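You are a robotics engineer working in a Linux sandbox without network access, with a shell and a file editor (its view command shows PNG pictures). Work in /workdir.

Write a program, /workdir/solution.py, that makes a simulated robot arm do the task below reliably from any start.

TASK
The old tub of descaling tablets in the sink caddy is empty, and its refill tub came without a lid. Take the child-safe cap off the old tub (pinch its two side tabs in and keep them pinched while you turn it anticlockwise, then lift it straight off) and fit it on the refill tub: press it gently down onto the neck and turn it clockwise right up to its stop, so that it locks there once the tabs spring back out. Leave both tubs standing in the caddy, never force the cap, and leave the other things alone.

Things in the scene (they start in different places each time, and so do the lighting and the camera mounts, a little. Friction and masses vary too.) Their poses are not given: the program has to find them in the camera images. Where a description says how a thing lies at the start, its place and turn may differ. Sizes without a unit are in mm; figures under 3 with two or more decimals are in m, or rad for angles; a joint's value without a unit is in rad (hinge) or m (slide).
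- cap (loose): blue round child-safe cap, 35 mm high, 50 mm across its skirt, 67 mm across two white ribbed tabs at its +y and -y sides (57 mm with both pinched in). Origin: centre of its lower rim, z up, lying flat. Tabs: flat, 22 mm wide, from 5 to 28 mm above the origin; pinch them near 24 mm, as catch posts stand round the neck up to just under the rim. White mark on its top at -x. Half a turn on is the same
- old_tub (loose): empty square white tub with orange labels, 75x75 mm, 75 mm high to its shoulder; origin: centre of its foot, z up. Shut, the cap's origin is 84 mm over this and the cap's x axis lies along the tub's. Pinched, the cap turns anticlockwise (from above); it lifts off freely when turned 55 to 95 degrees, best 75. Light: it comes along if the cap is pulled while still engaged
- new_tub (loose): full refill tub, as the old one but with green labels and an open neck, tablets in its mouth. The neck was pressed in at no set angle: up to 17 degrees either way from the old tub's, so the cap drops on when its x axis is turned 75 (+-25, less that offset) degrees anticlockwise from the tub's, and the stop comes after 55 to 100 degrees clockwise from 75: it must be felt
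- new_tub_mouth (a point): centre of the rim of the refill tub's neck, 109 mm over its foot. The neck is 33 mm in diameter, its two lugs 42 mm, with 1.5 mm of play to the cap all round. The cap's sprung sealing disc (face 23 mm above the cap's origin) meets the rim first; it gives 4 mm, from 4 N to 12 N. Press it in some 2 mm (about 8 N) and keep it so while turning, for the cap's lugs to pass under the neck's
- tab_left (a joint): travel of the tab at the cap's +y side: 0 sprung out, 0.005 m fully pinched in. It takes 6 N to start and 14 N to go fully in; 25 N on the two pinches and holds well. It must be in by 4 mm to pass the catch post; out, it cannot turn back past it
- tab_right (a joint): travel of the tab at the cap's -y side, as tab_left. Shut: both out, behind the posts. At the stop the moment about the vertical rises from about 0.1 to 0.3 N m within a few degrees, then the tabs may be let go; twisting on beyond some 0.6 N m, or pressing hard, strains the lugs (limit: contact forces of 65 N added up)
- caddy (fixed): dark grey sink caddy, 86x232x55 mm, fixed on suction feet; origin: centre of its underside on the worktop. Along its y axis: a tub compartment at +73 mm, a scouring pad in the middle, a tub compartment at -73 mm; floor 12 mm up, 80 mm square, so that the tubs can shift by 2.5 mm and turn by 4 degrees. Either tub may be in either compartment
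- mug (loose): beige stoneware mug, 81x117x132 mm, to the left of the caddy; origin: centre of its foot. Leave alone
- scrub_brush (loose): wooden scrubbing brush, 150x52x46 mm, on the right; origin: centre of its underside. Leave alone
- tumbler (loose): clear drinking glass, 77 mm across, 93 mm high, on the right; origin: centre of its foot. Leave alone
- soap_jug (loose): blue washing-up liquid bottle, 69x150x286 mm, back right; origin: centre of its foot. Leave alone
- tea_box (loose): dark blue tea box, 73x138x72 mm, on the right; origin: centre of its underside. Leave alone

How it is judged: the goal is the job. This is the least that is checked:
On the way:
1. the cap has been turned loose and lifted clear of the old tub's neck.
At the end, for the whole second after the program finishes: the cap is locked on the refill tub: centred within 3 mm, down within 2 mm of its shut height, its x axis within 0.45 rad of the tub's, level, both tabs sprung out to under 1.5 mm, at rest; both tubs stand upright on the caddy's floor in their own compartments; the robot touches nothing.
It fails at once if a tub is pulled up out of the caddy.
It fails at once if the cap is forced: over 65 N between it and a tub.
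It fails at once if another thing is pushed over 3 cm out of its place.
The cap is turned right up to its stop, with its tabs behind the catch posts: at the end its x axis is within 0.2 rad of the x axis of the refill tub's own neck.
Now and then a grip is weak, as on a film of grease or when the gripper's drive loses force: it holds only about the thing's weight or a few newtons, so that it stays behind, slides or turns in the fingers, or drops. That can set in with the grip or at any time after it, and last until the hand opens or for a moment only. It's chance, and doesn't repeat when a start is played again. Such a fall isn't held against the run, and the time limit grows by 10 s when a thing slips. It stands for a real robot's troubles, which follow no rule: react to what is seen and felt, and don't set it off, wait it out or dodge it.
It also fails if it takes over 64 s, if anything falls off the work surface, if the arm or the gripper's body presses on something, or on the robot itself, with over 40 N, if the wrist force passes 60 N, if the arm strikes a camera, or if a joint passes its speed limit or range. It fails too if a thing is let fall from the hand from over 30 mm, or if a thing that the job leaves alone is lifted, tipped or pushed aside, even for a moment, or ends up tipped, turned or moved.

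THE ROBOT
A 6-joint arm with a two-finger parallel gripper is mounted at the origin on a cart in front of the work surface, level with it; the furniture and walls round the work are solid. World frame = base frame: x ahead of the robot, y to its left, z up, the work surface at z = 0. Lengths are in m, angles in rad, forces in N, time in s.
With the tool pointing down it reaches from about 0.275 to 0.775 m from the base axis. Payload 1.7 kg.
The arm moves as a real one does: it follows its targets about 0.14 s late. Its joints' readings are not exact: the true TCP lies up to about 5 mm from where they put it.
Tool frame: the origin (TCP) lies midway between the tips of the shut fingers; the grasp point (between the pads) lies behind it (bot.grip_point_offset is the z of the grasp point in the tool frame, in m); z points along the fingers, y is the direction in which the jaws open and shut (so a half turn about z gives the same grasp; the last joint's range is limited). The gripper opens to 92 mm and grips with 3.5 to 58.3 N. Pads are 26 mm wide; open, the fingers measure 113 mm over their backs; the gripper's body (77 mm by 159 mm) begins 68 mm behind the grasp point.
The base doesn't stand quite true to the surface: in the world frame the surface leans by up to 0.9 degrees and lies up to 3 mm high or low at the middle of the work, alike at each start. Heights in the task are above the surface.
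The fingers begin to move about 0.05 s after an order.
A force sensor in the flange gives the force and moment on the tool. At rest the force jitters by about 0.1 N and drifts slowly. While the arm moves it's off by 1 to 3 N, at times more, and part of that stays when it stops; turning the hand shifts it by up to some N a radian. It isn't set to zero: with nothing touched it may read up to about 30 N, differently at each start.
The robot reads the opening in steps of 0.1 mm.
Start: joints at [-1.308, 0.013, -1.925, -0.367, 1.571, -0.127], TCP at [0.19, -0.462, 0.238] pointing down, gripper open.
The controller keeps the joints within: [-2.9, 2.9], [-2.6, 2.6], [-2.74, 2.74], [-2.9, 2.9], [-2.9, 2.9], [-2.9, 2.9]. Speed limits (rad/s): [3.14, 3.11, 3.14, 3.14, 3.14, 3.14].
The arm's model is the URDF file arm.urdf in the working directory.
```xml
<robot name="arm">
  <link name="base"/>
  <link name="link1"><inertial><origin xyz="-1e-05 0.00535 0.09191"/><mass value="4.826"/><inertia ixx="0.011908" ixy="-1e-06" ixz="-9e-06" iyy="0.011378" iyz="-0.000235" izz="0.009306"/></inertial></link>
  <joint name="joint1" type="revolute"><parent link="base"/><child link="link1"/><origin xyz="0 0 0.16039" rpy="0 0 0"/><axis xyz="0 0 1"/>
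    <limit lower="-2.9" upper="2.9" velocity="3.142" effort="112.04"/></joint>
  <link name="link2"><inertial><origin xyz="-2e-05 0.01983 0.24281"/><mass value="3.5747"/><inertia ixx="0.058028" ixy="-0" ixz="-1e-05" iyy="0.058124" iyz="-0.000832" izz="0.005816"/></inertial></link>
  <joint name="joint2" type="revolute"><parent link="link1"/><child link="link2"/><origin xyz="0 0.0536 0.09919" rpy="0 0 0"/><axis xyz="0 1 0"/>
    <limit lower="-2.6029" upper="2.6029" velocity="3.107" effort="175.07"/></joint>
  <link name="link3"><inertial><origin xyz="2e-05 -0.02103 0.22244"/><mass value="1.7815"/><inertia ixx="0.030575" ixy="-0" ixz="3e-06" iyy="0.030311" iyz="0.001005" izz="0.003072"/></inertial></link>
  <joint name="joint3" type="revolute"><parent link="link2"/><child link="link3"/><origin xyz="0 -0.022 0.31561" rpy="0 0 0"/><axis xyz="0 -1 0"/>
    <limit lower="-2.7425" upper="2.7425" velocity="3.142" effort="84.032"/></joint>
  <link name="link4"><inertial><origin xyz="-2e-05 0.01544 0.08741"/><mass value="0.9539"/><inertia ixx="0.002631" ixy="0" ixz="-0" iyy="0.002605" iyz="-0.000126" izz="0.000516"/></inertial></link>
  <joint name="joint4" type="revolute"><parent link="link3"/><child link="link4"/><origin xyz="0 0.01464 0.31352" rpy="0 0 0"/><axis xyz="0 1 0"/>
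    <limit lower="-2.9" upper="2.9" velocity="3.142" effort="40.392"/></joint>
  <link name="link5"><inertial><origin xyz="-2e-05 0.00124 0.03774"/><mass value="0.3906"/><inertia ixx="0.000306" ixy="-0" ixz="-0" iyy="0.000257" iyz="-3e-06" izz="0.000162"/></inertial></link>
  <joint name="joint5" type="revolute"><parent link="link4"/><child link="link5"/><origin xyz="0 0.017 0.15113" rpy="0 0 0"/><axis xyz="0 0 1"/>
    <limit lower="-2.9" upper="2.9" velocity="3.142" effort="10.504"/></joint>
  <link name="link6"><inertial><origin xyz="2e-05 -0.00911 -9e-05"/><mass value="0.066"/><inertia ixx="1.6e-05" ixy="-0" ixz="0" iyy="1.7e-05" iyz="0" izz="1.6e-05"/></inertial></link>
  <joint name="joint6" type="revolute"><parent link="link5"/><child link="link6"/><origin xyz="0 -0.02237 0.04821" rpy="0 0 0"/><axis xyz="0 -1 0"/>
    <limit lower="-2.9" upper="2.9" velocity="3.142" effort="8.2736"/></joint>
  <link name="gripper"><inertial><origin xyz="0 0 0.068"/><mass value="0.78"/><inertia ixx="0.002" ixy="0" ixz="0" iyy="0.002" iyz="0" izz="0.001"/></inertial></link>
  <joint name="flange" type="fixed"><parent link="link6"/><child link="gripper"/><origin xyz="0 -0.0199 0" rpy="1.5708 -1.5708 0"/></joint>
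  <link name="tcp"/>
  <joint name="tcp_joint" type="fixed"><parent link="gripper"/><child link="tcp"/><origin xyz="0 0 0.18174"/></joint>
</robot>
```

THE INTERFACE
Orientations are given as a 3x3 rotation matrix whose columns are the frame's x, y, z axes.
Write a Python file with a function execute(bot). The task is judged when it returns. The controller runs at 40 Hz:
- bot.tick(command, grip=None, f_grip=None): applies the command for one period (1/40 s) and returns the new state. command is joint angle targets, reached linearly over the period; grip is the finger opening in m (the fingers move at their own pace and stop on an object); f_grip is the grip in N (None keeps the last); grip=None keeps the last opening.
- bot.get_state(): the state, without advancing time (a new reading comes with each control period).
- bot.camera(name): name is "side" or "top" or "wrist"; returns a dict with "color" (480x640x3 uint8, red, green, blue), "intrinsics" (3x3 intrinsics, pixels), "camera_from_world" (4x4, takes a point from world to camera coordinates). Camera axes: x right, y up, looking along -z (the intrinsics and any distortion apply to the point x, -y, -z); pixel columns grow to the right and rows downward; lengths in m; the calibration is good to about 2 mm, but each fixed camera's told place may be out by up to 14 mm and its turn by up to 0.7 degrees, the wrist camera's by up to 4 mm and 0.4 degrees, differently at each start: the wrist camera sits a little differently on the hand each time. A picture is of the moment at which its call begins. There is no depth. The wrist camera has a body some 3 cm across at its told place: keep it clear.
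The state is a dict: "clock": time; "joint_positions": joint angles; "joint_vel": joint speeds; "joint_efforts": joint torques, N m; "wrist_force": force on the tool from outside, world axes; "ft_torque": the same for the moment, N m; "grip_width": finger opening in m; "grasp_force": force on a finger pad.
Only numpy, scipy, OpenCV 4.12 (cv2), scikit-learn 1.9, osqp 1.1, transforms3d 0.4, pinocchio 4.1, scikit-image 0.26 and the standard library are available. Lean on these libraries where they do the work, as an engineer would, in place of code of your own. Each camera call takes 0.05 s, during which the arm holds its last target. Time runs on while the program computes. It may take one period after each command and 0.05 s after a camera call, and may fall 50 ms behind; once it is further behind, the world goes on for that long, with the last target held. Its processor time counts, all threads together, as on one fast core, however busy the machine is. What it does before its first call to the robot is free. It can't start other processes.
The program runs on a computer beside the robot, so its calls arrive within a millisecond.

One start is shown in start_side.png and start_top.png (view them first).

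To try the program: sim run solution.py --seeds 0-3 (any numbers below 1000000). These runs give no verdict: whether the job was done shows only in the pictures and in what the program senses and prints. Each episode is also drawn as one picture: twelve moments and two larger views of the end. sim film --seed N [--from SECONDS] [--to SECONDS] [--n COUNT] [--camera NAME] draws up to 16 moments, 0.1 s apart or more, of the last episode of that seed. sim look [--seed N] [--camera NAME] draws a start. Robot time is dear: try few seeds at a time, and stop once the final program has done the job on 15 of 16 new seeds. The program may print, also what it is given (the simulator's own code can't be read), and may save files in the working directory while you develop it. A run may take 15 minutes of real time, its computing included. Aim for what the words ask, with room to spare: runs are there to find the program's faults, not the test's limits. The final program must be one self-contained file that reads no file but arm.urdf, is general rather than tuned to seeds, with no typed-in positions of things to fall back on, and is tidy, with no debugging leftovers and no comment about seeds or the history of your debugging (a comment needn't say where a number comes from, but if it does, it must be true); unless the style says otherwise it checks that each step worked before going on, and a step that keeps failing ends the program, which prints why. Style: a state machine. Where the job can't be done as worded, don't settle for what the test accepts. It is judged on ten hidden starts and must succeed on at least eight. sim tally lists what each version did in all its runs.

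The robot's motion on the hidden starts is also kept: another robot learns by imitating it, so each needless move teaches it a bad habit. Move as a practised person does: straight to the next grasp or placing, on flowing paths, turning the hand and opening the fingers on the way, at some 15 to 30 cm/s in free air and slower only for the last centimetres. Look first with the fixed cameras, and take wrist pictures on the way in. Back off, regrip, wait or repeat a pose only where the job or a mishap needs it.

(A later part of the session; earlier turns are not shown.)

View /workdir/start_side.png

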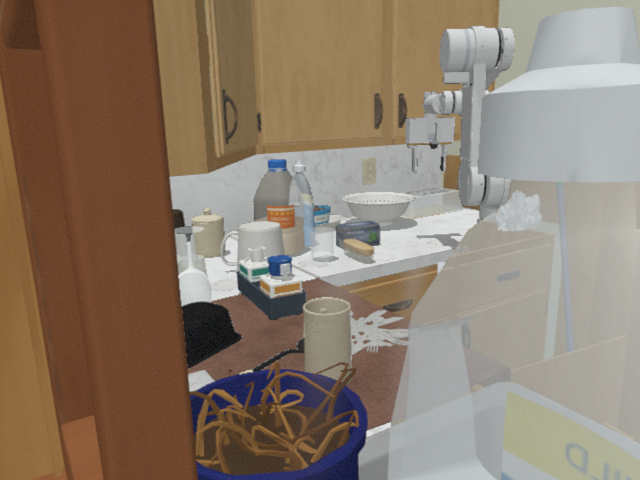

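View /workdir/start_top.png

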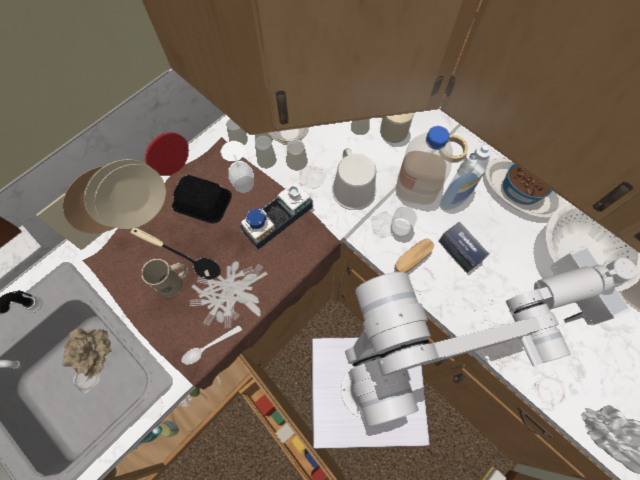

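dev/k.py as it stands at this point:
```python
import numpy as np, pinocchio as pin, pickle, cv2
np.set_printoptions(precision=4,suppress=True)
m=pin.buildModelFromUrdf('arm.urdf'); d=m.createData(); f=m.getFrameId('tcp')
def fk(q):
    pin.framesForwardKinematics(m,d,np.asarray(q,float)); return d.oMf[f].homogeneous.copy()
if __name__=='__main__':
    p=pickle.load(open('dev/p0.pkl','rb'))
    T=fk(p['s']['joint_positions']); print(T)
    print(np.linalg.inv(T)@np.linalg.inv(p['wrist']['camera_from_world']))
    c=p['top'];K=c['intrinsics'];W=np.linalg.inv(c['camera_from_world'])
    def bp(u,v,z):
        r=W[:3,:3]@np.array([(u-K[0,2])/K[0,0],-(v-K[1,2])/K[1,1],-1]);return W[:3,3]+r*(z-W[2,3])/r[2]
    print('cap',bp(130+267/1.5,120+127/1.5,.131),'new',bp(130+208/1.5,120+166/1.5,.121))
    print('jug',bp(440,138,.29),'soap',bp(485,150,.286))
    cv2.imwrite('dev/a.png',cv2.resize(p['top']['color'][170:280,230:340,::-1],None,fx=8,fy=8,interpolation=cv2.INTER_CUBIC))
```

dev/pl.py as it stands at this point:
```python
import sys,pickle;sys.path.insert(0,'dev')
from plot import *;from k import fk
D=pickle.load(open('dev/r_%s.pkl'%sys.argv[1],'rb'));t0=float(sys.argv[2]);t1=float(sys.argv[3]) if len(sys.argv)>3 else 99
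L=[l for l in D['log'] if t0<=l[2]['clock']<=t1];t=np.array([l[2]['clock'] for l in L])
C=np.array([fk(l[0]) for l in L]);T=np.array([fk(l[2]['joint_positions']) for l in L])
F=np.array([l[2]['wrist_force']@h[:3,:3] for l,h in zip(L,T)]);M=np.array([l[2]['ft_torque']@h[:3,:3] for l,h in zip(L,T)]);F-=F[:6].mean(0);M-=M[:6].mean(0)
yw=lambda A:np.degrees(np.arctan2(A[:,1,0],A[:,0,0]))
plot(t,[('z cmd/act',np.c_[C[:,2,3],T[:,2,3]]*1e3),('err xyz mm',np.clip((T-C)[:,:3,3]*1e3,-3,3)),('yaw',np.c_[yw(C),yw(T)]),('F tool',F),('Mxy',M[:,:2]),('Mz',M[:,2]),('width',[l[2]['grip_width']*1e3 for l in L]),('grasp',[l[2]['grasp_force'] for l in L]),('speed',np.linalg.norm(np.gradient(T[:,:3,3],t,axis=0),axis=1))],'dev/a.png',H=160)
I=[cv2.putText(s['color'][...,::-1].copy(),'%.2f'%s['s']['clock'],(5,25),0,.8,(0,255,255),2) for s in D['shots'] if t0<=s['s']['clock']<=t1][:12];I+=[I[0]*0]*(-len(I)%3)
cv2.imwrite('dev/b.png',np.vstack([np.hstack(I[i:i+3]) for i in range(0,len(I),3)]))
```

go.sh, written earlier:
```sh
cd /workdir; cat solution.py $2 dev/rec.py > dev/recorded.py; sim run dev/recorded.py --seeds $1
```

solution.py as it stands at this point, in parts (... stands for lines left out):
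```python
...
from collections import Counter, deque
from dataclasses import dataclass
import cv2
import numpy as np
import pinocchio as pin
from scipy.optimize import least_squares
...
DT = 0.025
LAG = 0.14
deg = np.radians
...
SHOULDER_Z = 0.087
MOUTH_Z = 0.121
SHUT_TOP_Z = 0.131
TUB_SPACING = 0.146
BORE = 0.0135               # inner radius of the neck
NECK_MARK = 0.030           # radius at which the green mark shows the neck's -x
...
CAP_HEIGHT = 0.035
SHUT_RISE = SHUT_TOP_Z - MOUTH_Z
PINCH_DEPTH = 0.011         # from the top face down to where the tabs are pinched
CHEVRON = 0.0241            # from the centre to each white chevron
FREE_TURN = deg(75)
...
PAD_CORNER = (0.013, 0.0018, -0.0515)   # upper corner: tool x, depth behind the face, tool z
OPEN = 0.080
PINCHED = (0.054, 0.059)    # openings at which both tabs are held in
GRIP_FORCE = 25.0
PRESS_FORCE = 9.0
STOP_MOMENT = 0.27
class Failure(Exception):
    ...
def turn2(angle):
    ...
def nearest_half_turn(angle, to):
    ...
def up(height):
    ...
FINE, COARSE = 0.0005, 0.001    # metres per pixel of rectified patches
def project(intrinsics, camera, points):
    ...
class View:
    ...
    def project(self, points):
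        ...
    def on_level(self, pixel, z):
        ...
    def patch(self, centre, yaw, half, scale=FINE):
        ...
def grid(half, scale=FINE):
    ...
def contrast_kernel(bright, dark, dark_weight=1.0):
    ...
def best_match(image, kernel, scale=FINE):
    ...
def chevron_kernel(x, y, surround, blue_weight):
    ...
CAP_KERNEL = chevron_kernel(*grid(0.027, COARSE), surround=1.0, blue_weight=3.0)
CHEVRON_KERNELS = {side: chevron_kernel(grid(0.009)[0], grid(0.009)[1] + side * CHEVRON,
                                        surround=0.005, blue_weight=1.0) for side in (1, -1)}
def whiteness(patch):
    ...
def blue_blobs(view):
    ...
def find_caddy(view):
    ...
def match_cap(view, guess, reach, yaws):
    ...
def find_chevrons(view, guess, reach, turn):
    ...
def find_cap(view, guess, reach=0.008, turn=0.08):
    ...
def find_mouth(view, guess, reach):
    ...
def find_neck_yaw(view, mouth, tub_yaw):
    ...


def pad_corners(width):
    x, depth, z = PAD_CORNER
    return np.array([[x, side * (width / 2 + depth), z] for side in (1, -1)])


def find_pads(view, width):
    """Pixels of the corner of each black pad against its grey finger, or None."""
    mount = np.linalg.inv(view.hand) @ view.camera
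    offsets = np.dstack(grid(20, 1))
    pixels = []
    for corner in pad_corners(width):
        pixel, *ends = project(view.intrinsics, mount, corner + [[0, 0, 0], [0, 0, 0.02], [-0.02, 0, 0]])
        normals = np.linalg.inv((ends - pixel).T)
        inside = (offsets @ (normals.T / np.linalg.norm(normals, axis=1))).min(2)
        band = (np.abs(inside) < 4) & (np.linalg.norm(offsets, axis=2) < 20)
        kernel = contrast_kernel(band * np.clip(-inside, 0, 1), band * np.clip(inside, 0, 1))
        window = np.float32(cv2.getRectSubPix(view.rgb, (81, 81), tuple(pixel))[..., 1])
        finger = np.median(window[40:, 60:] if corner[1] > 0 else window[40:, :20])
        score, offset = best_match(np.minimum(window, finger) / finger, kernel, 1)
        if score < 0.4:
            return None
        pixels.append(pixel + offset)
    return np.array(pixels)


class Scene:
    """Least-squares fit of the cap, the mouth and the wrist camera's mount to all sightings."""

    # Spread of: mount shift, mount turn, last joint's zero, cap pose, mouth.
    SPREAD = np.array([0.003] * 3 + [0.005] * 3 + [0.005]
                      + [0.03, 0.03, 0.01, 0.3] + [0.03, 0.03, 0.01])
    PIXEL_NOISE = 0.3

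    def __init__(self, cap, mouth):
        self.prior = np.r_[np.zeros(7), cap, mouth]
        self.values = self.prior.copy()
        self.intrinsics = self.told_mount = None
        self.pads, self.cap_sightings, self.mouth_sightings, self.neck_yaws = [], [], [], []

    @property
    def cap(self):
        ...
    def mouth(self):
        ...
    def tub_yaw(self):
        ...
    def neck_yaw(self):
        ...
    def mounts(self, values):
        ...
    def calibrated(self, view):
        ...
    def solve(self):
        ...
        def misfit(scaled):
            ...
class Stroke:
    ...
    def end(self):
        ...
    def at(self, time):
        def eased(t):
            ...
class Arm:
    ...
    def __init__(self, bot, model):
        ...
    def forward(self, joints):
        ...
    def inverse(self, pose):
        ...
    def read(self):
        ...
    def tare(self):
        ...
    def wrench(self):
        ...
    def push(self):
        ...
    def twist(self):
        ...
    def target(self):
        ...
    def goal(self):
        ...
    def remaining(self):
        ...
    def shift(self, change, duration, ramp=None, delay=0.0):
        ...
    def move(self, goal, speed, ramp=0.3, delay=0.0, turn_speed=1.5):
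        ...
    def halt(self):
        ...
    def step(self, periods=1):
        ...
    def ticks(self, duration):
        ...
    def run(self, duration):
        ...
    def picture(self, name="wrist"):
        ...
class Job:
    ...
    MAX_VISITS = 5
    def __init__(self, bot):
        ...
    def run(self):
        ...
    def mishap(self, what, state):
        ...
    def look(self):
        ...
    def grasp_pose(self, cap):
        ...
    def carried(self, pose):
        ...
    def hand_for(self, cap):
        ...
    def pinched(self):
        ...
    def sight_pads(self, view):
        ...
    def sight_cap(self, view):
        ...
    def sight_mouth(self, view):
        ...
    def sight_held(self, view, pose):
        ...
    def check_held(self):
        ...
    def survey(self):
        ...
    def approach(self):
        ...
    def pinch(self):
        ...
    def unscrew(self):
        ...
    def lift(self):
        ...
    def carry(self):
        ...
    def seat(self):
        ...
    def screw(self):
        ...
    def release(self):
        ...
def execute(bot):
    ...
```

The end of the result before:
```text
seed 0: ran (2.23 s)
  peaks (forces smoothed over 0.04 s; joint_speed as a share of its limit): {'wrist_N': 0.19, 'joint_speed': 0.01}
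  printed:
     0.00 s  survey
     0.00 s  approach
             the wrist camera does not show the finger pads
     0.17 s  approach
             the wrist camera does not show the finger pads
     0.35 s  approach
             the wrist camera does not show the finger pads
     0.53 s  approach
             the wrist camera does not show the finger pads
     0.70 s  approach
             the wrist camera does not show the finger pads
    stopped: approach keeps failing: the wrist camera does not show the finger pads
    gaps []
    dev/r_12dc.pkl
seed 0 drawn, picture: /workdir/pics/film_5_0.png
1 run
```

```bash
cd /workdir; cat > dev/t6.py <<'E'
import sys,pickle,glob;sys.path.insert(0,'dev');sys.path.insert(0,'.')
import solution as S,numpy as np,cv2
from k import fk
bm=S.best_match
def b(*a):
    r=bm(*a);print(np.round(r[0],2),r[1].round(1),end=' | ');return r
S.best_match=b
D=pickle.load(open('dev/r_12dc.pkl','rb'))['shots'][1:2]
cv2.imwrite('dev/a.png',D[0]['color'][...,::-1])
for g in glob.glob('dev/p1*.pkl'):D+=pickle.load(open(g,'rb'))['shots'][:3]
for s in D:
    v=S.View(s['color'],s['intrinsics'],np.linalg.inv(s['camera_from_world']),fk(s['s']['joint_positions']));print(S.find_pads(v,s['s']['grip_width']),s['color'][330,218],s['color'][345,195],s['color'][345,480])
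E
python dev/t6.py
```

View /workdir/dev/a.png

```text
0.77 [5.1 7.2] | 0.31 [-20.  12.] | None [ 7  7 10] [51 51 55] [50 50 52]
0.73 [5.1 7. ] | 0.66 [6.1 7.5] | [[468.0629 334.009 ]
 [206.7275 334.5759]] [10  7 10] [78 77 79] [74 75 75]
0.72 [5.1 7. ] | 0.69 [6.  7.3] | [[468.0355 334.0247]
 [206.5862 334.438 ]] [13 12 16] [81 85 85] [83 85 87]
0.72 [5.1 7. ] | 0.68 [5.8 7.2] | [[468.0835 334.0062]
 [206.4855 334.3054]] [15 16 20] [85 84 86] [83 84 83]
0.63 [ 2.8 -7.1] | 0.62 [ 5.9 -8.9] | [[465.7982 319.8836]
 [206.5398 318.1611]] [14 17 21] [58 60 55] [60 60 59]
0.63 [ 2.9 -7.3] | 0.62 [ 5.9 -9. ] | [[465.835  319.6802]
 [206.5201 318.047 ]] [15 12 15] [62 59 57] [58 58 57]
0.62 [ 2.8 -7.1] | 0.61 [ 5.8 -9.2] | [[465.7934 319.8463]
 [206.462  317.8558]] [13 14 17] [58 58 58] [58 55 56]
0.65 [7.1 4.4] | 0.65 [2.9 4.7] | [[470.1137 331.362 ]
 [203.5359 331.7876]] [11 14 11] [50 48 50] [51 51 53]
0.64 [7.1 4.3] | 0.63 [2.9 4.8] | [[470.1439 331.3213]
 [203.5637 331.9041]] [ 9 11 12] [59 59 59] [59 59 58]
0.64 [7.2 4.4] | 0.62 [2.9 4.6] | [[470.1722 331.3492]
 [203.5057 331.7195]] [13 14 15] [57 59 59] [61 62 64]
```

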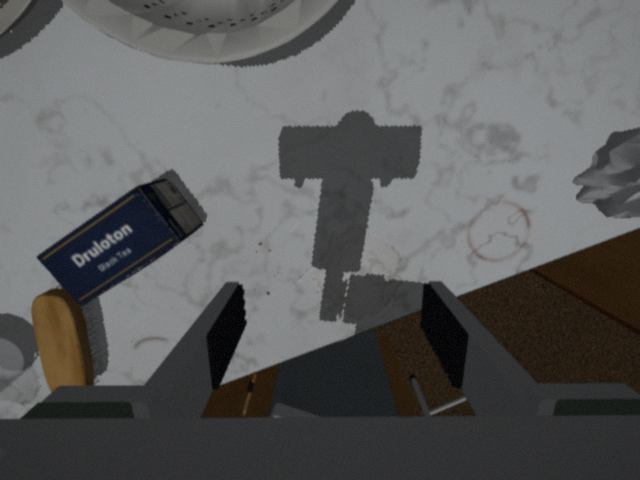

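```bash
cd /workdir; python - <<'E'
s=open('solution.py').read()
a=s.index('def find_pads');b=s.index('class Scene')
s=s[:a]+'''def find_pads(view, width):
    """Pixels of the corner of each black pad against its grey finger, or None."""
    mount = np.linalg.inv(view.hand) @ view.camera
    grey = np.float32(view.rgb[..., 1])
    offsets = np.dstack(grid(20, 1))
    along, across = np.arange(5, 30)[:, None, None], np.arange(-3, 3.1, 0.5)
    pixels = []
    for corner in pad_corners(width):
        pixel, *ends = project(view.intrinsics, mount, corner + [[0, 0, 0], [0, 0, 0.02], [-0.02, 0, 0]])
        edges = (ends - pixel) / np.linalg.norm(ends - pixel, axis=1, keepdims=True)
        inward = np.linalg.inv(edges).T[::-1]
        inward /= np.linalg.norm(inward, axis=1, keepdims=True)
        depth = (offsets @ inward.T).min(2)
        band = (np.abs(depth) < 4) & (np.linalg.norm(offsets, axis=2) < 20)
        window = np.clip(cv2.getRectSubPix(grey, (81, 81), tuple(pixel)), 15, 45)
        score, offset = best_match(window, contrast_kernel(band & (depth < 0), band & (depth > 0)), 1)
        if score < 10:
            return None
        pixel = pixel + offset
        for _ in range(2):
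            steps = []
            for edge, normal in zip(edges, inward):
                where = np.float32(pixel + along * edge + across[:, None] * normal)
                fall = -np.diff(cv2.remap(grey, where, None, cv2.INTER_LINEAR).mean(0))
                steps.append(np.average(across[1:] - 0.25, weights=np.maximum(fall - 0.2 * fall.max(), 1e-6)))
            pixel = pixel + np.linalg.solve(inward, steps)
        pixels.append(pixel)
    return np.array(pixels)


'''+s[b:]
open('solution.py','w').write(s)
E
python dev/t6.py | sed 's/\] \[.*//'
cat > dev/t7.py <<'E'
import sys,pickle,glob;sys.path.insert(0,'dev');sys.path.insert(0,'.')
import solution as S,numpy as np
from k import fk
np.set_printoptions(precision=2,suppress=True,linewidth=170)
class J(S.Job):
    def __init__(s):s.arm=type('A',(),{})()
for g in sorted(glob.glob('dev/p1*.pkl')):
  D=pickle.load(open(g,'rb'));p=D['p'];th=D['th']
  for idx in ((1,2,3,5),range(1,11)):
    j=J();j.scene=sc=S.Scene([*p[:2],.131,th%np.pi-np.pi/2],[*p[:2]+.146*np.array([np.cos(th),np.sin(th)]),.121])
    for i in idx:
        s=D['shots'][i];j.arm.width=s['s']['grip_width'];v=sc.calibrated(S.View(s['color'],s['intrinsics'],np.linalg.inv(s['camera_from_world']),fk(s['s']['joint_positions'])))
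        if not sc.pads:j.sight_pads(v);sc.solve();v=sc.calibrated(v)
        j.sight_cap(v);j.sight_mouth(v);sc.solve()
    print(sc.values*1e3,len(sc.cap_sightings)//2,len(sc.mouth_sightings),np.degrees(sc.neck_yaws))
E
python dev/t7.py
```

```text
26.7 [5.2 7. ] | 26.38 [5.1 7.5] | [[468.1464 334.2341]
 [205.6427 334.1259]
26.63 [4.8 7.8] | 26.36 [5.9 7.3] | [[468.1304 334.228 ]
 [205.619  334.2238]
25.45 [4.3 6.9] | 25.85 [6.  7.6] | [[468.1197 334.2254]
 [205.629  334.2154]
25.31 [4.3 7. ] | 25.6 [5.9 7.7] | [[468.1221 334.202 ]
 [205.6462 334.1011]
23.9 [ 2.2 -7.4] | 23.93 [ 6.2 -8.1] | [[465.7214 319.9306]
 [206.2016 318.8008]
23.98 [ 2.  -7.7] | 23.68 [ 6.2 -8.1] | [[465.6936 319.8561]
 [206.1988 318.736 ]
23.77 [ 1.9 -7.6] | 23.76 [ 6.1 -8.2] | [[465.6868 319.8691]
 [206.1676 318.784 ]
25.29 [7.3 4.9] | 25.31 [3. 5.] | [[470.6373 332.0384]
 [203.2893 331.5912]
24.74 [7.1 5. ] | 24.32 [3.  5.5] | [[470.6084 332.0341]
 [203.2388 331.778 ]
24.75 [7.  5.1] | 23.89 [3.2 5.6] | [[470.5669 331.9257]
 [203.3091 331.7203]
[  2.2   -1.85   0.61   2.58   0.12   0.49  -1.27 557.8  181.98 131.68 596.35 477.44 303.64 121.38] 4 4 [31.95 32.4  32.29]
[  1.94  -2.12   0.34   5.63  -1.88   1.02  -1.32 558.37 182.   131.76 598.12 477.89 303.5  121.17] 9 9 [31.95 32.4  32.84 32.29 31.78 32.84 33.74 35.21]
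[  0.33  -1.63   2.43   1.38   1.32   1.03  -1.01 516.19 293.6  131.55 202.02 546.23 149.96 121.35] 4 4 [2.25 3.08 4.83]
[  0.03  -1.54   2.06   5.36   1.69   1.16  -1.79 516.83 293.74 131.82 203.79 546.94 150.15 121.33] 9 8 [2.25 3.08 3.97 4.9  5.07 3.93]
[ -1.95  -1.2   -1.93  -0.96   3.25   3.87  -2.21 369.03 263.13 130.81 717.76 466.12 156.   120.73] 4 4 [41.02 41.52 43.25]
[ -2.53  -1.13  -2.08   3.3    3.5    4.16  -3.98 369.3  263.43 130.85 720.45 466.64 156.57 120.67] 9 8 [41.02 41.52 43.26 43.61 42.38]
```

```bash
cd /workdir; sh dev/go.sh 0; python dev/pl.py 12dc 3
```

View /workdir/dev/a.png

View /workdir/dev/b.png

```text
seed 0: ran (12.6 s)
  peaks (forces smoothed over 0.04 s; joint_speed as a share of its limit): {'wrist_N': 9.71, 'joint_speed': 0.48}
  printed:
     0.00 s  survey
     0.00 s  approach
    DBG [  2.4  -1.7   0.7   0.8   0.9   0.5   0.  568.9 175.4 131.  523.6 495.9 301.8 121. ] 0 0 [] 30.0
    DBG [  2.4  -1.8   0.7   0.9   0.7   0.6   0.1 557.8 181.6 132.7 590.8 495.9 301.8 122.6] 1 0 [] 27.2
    DBG [  2.3  -1.8   0.7   1.1   0.5   0.7  -0.5 557.7 181.8 132.4 593.1 477.6 303.2 122.3] 2 1 [31.2] 33.4
    DBG [  2.2  -1.9   0.7   2.2  -0.1   0.8  -0.1 557.9 181.9 132.  593.7 477.7 303.4 121.8] 3 2 [31.2 31.7] 33.4
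     3.70 s  pinch
    DBG held [ 0.02  0.04 21.45  2.83]
     4.03 s  unscrew
     5.53 s  lift
    DBG held [ 0.02 -0.18 21.37 10.09]
     5.95 s  carry
    DBG held [ 0.06 -0.05 21.35  4.91]
    DBG [  2.   -2.    0.5   4.4  -0.8   0.9  -0.5 558.1 182.  132.1 594.7 478.1 303.2 122.1] 3 [31.2 31.7 33.6]
     6.97 s  seat
    DBG shut [ 478.12  303.1   110.8  1857.28]
    DBG seat [ 0.97  0.48 -0.51  0.03]
     8.50 s  screw
    DBG stop -2.616524676697013
    DBG held [ 0.04  0.   21.49 16.34]
    10.15 s  release
    DBG end [ 0.00089775  0.00049228  0.00949353 -0.00736567]
    gaps []
    dev/r_12dc.pkl
seed 0 drawn, picture: /workdir/pics/film_6_0.png
1 run
```

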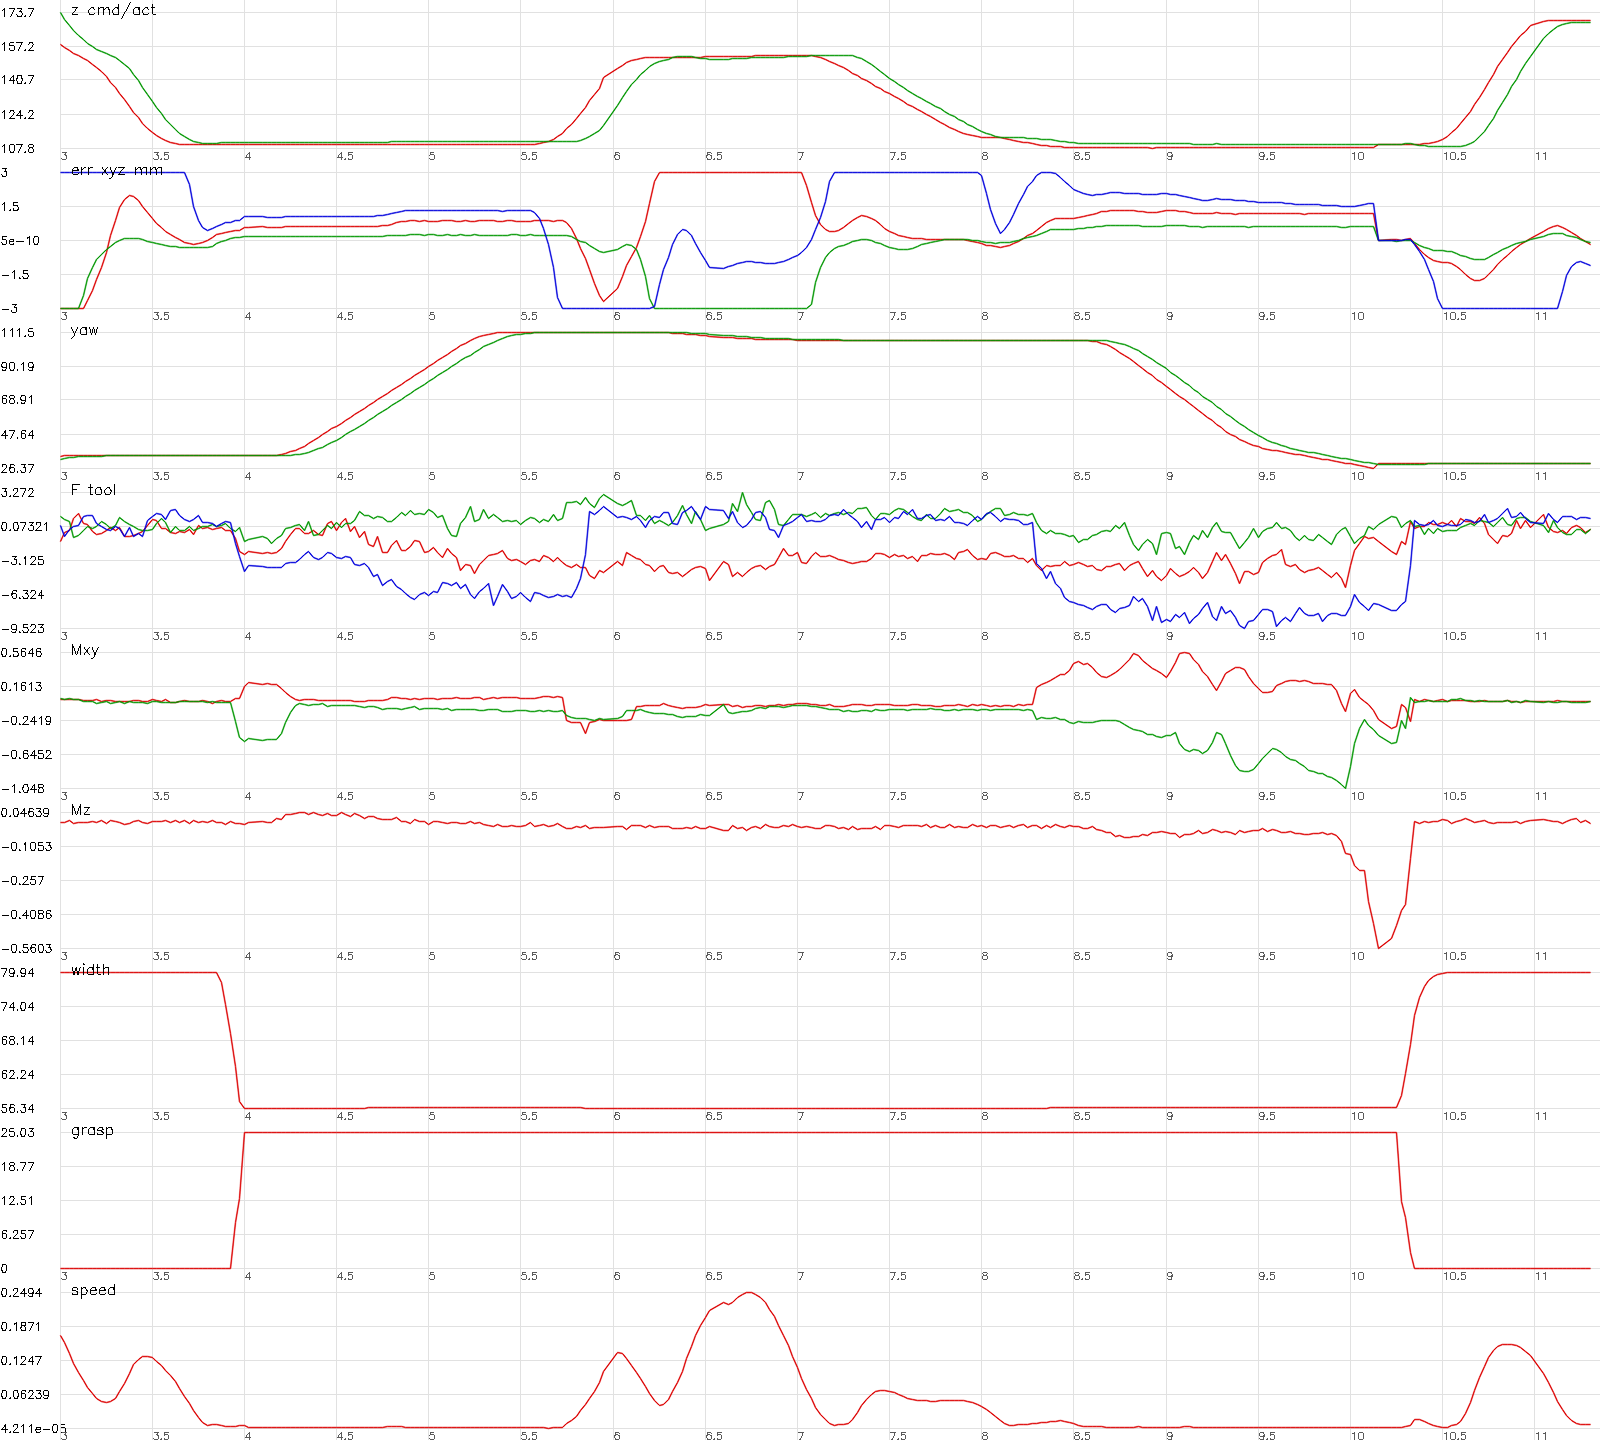

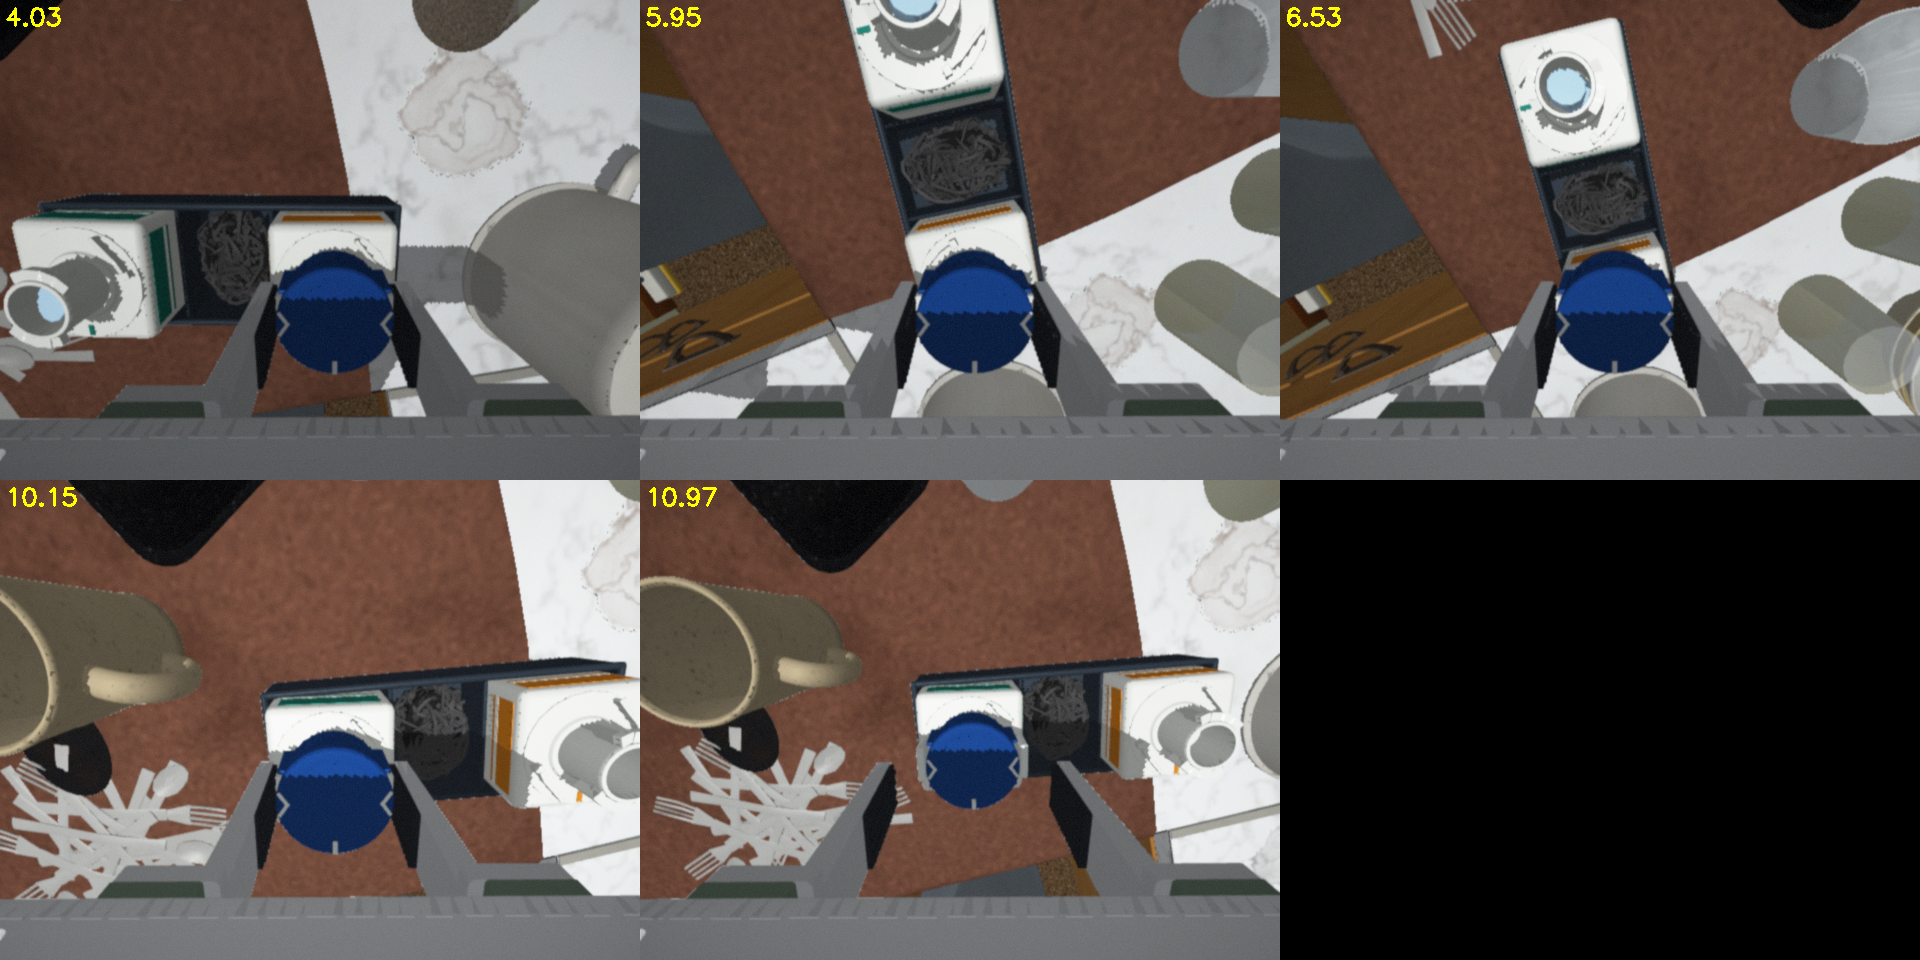

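```bash
cd /workdir; python - <<'E'
import sys,pickle;sys.path.insert(0,'dev')
from k import *
for q,g,s in pickle.load(open('dev/r_12dc.pkl','rb'))['log']:
    if 9.7<s['clock']<10.45:
        C,T=fk(q),fk(s['joint_positions']);print('%.3f %.2f %.2f Mz %.3f w %.1f f %.1f'%(s['clock'],np.degrees(np.arctan2(C[1,0],C[0,0])),np.degrees(np.arctan2(T[1,0],T[0,0])),s['ft_torque'][2],s['grip_width']*1e3,s['grasp_force']))
E
```

View /workdir/pics/film_6_0.png

```text
9.725 34.52 37.51 Mz 0.104 w 56.5 f 25.0
9.750 34.01 36.90 Mz 0.109 w 56.5 f 25.0
9.775 33.50 36.32 Mz 0.109 w 56.5 f 25.0
9.800 32.99 35.76 Mz 0.105 w 56.5 f 25.0
9.825 32.48 35.21 Mz 0.104 w 56.5 f 25.0
9.850 31.97 34.67 Mz 0.100 w 56.5 f 25.0
9.875 31.46 34.14 Mz 0.108 w 56.5 f 25.0
9.900 30.95 33.62 Mz 0.105 w 56.5 f 25.0
9.925 30.44 33.10 Mz 0.115 w 56.5 f 25.0
9.950 29.93 32.58 Mz 0.141 w 56.5 f 25.0
9.975 29.42 32.08 Mz 0.192 w 56.5 f 25.0
10.000 28.91 31.58 Mz 0.199 w 56.5 f 25.0
10.025 28.41 31.07 Mz 0.250 w 56.5 f 25.0
10.050 27.90 30.56 Mz 0.272 w 56.5 f 25.0
10.075 27.39 30.05 Mz 0.269 w 56.5 f 25.0
10.100 26.88 29.57 Mz 0.407 w 56.5 f 25.0
10.125 26.37 29.08 Mz 0.506 w 56.5 f 25.0
10.150 29.08 28.60 Mz 0.614 w 56.5 f 25.0
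10.225 29.08 28.29 Mz 0.571 w 56.5 f 25.0
10.250 29.08 28.41 Mz 0.513 w 56.5 f 25.0
10.275 29.08 28.54 Mz 0.447 w 58.5 f 12.2
10.300 29.08 28.64 Mz 0.421 w 62.3 f 9.4
10.325 29.08 28.71 Mz 0.217 w 67.4 f 2.8
10.350 29.08 28.73 Mz 0.051 w 72.4 f 0.0
10.375 29.08 28.80 Mz 0.060 w 75.5 f 0.0
10.400 29.08 28.86 Mz 0.053 w 77.4 f 0.0
10.425 29.08 28.90 Mz 0.054 w 78.5 f 0.0
```

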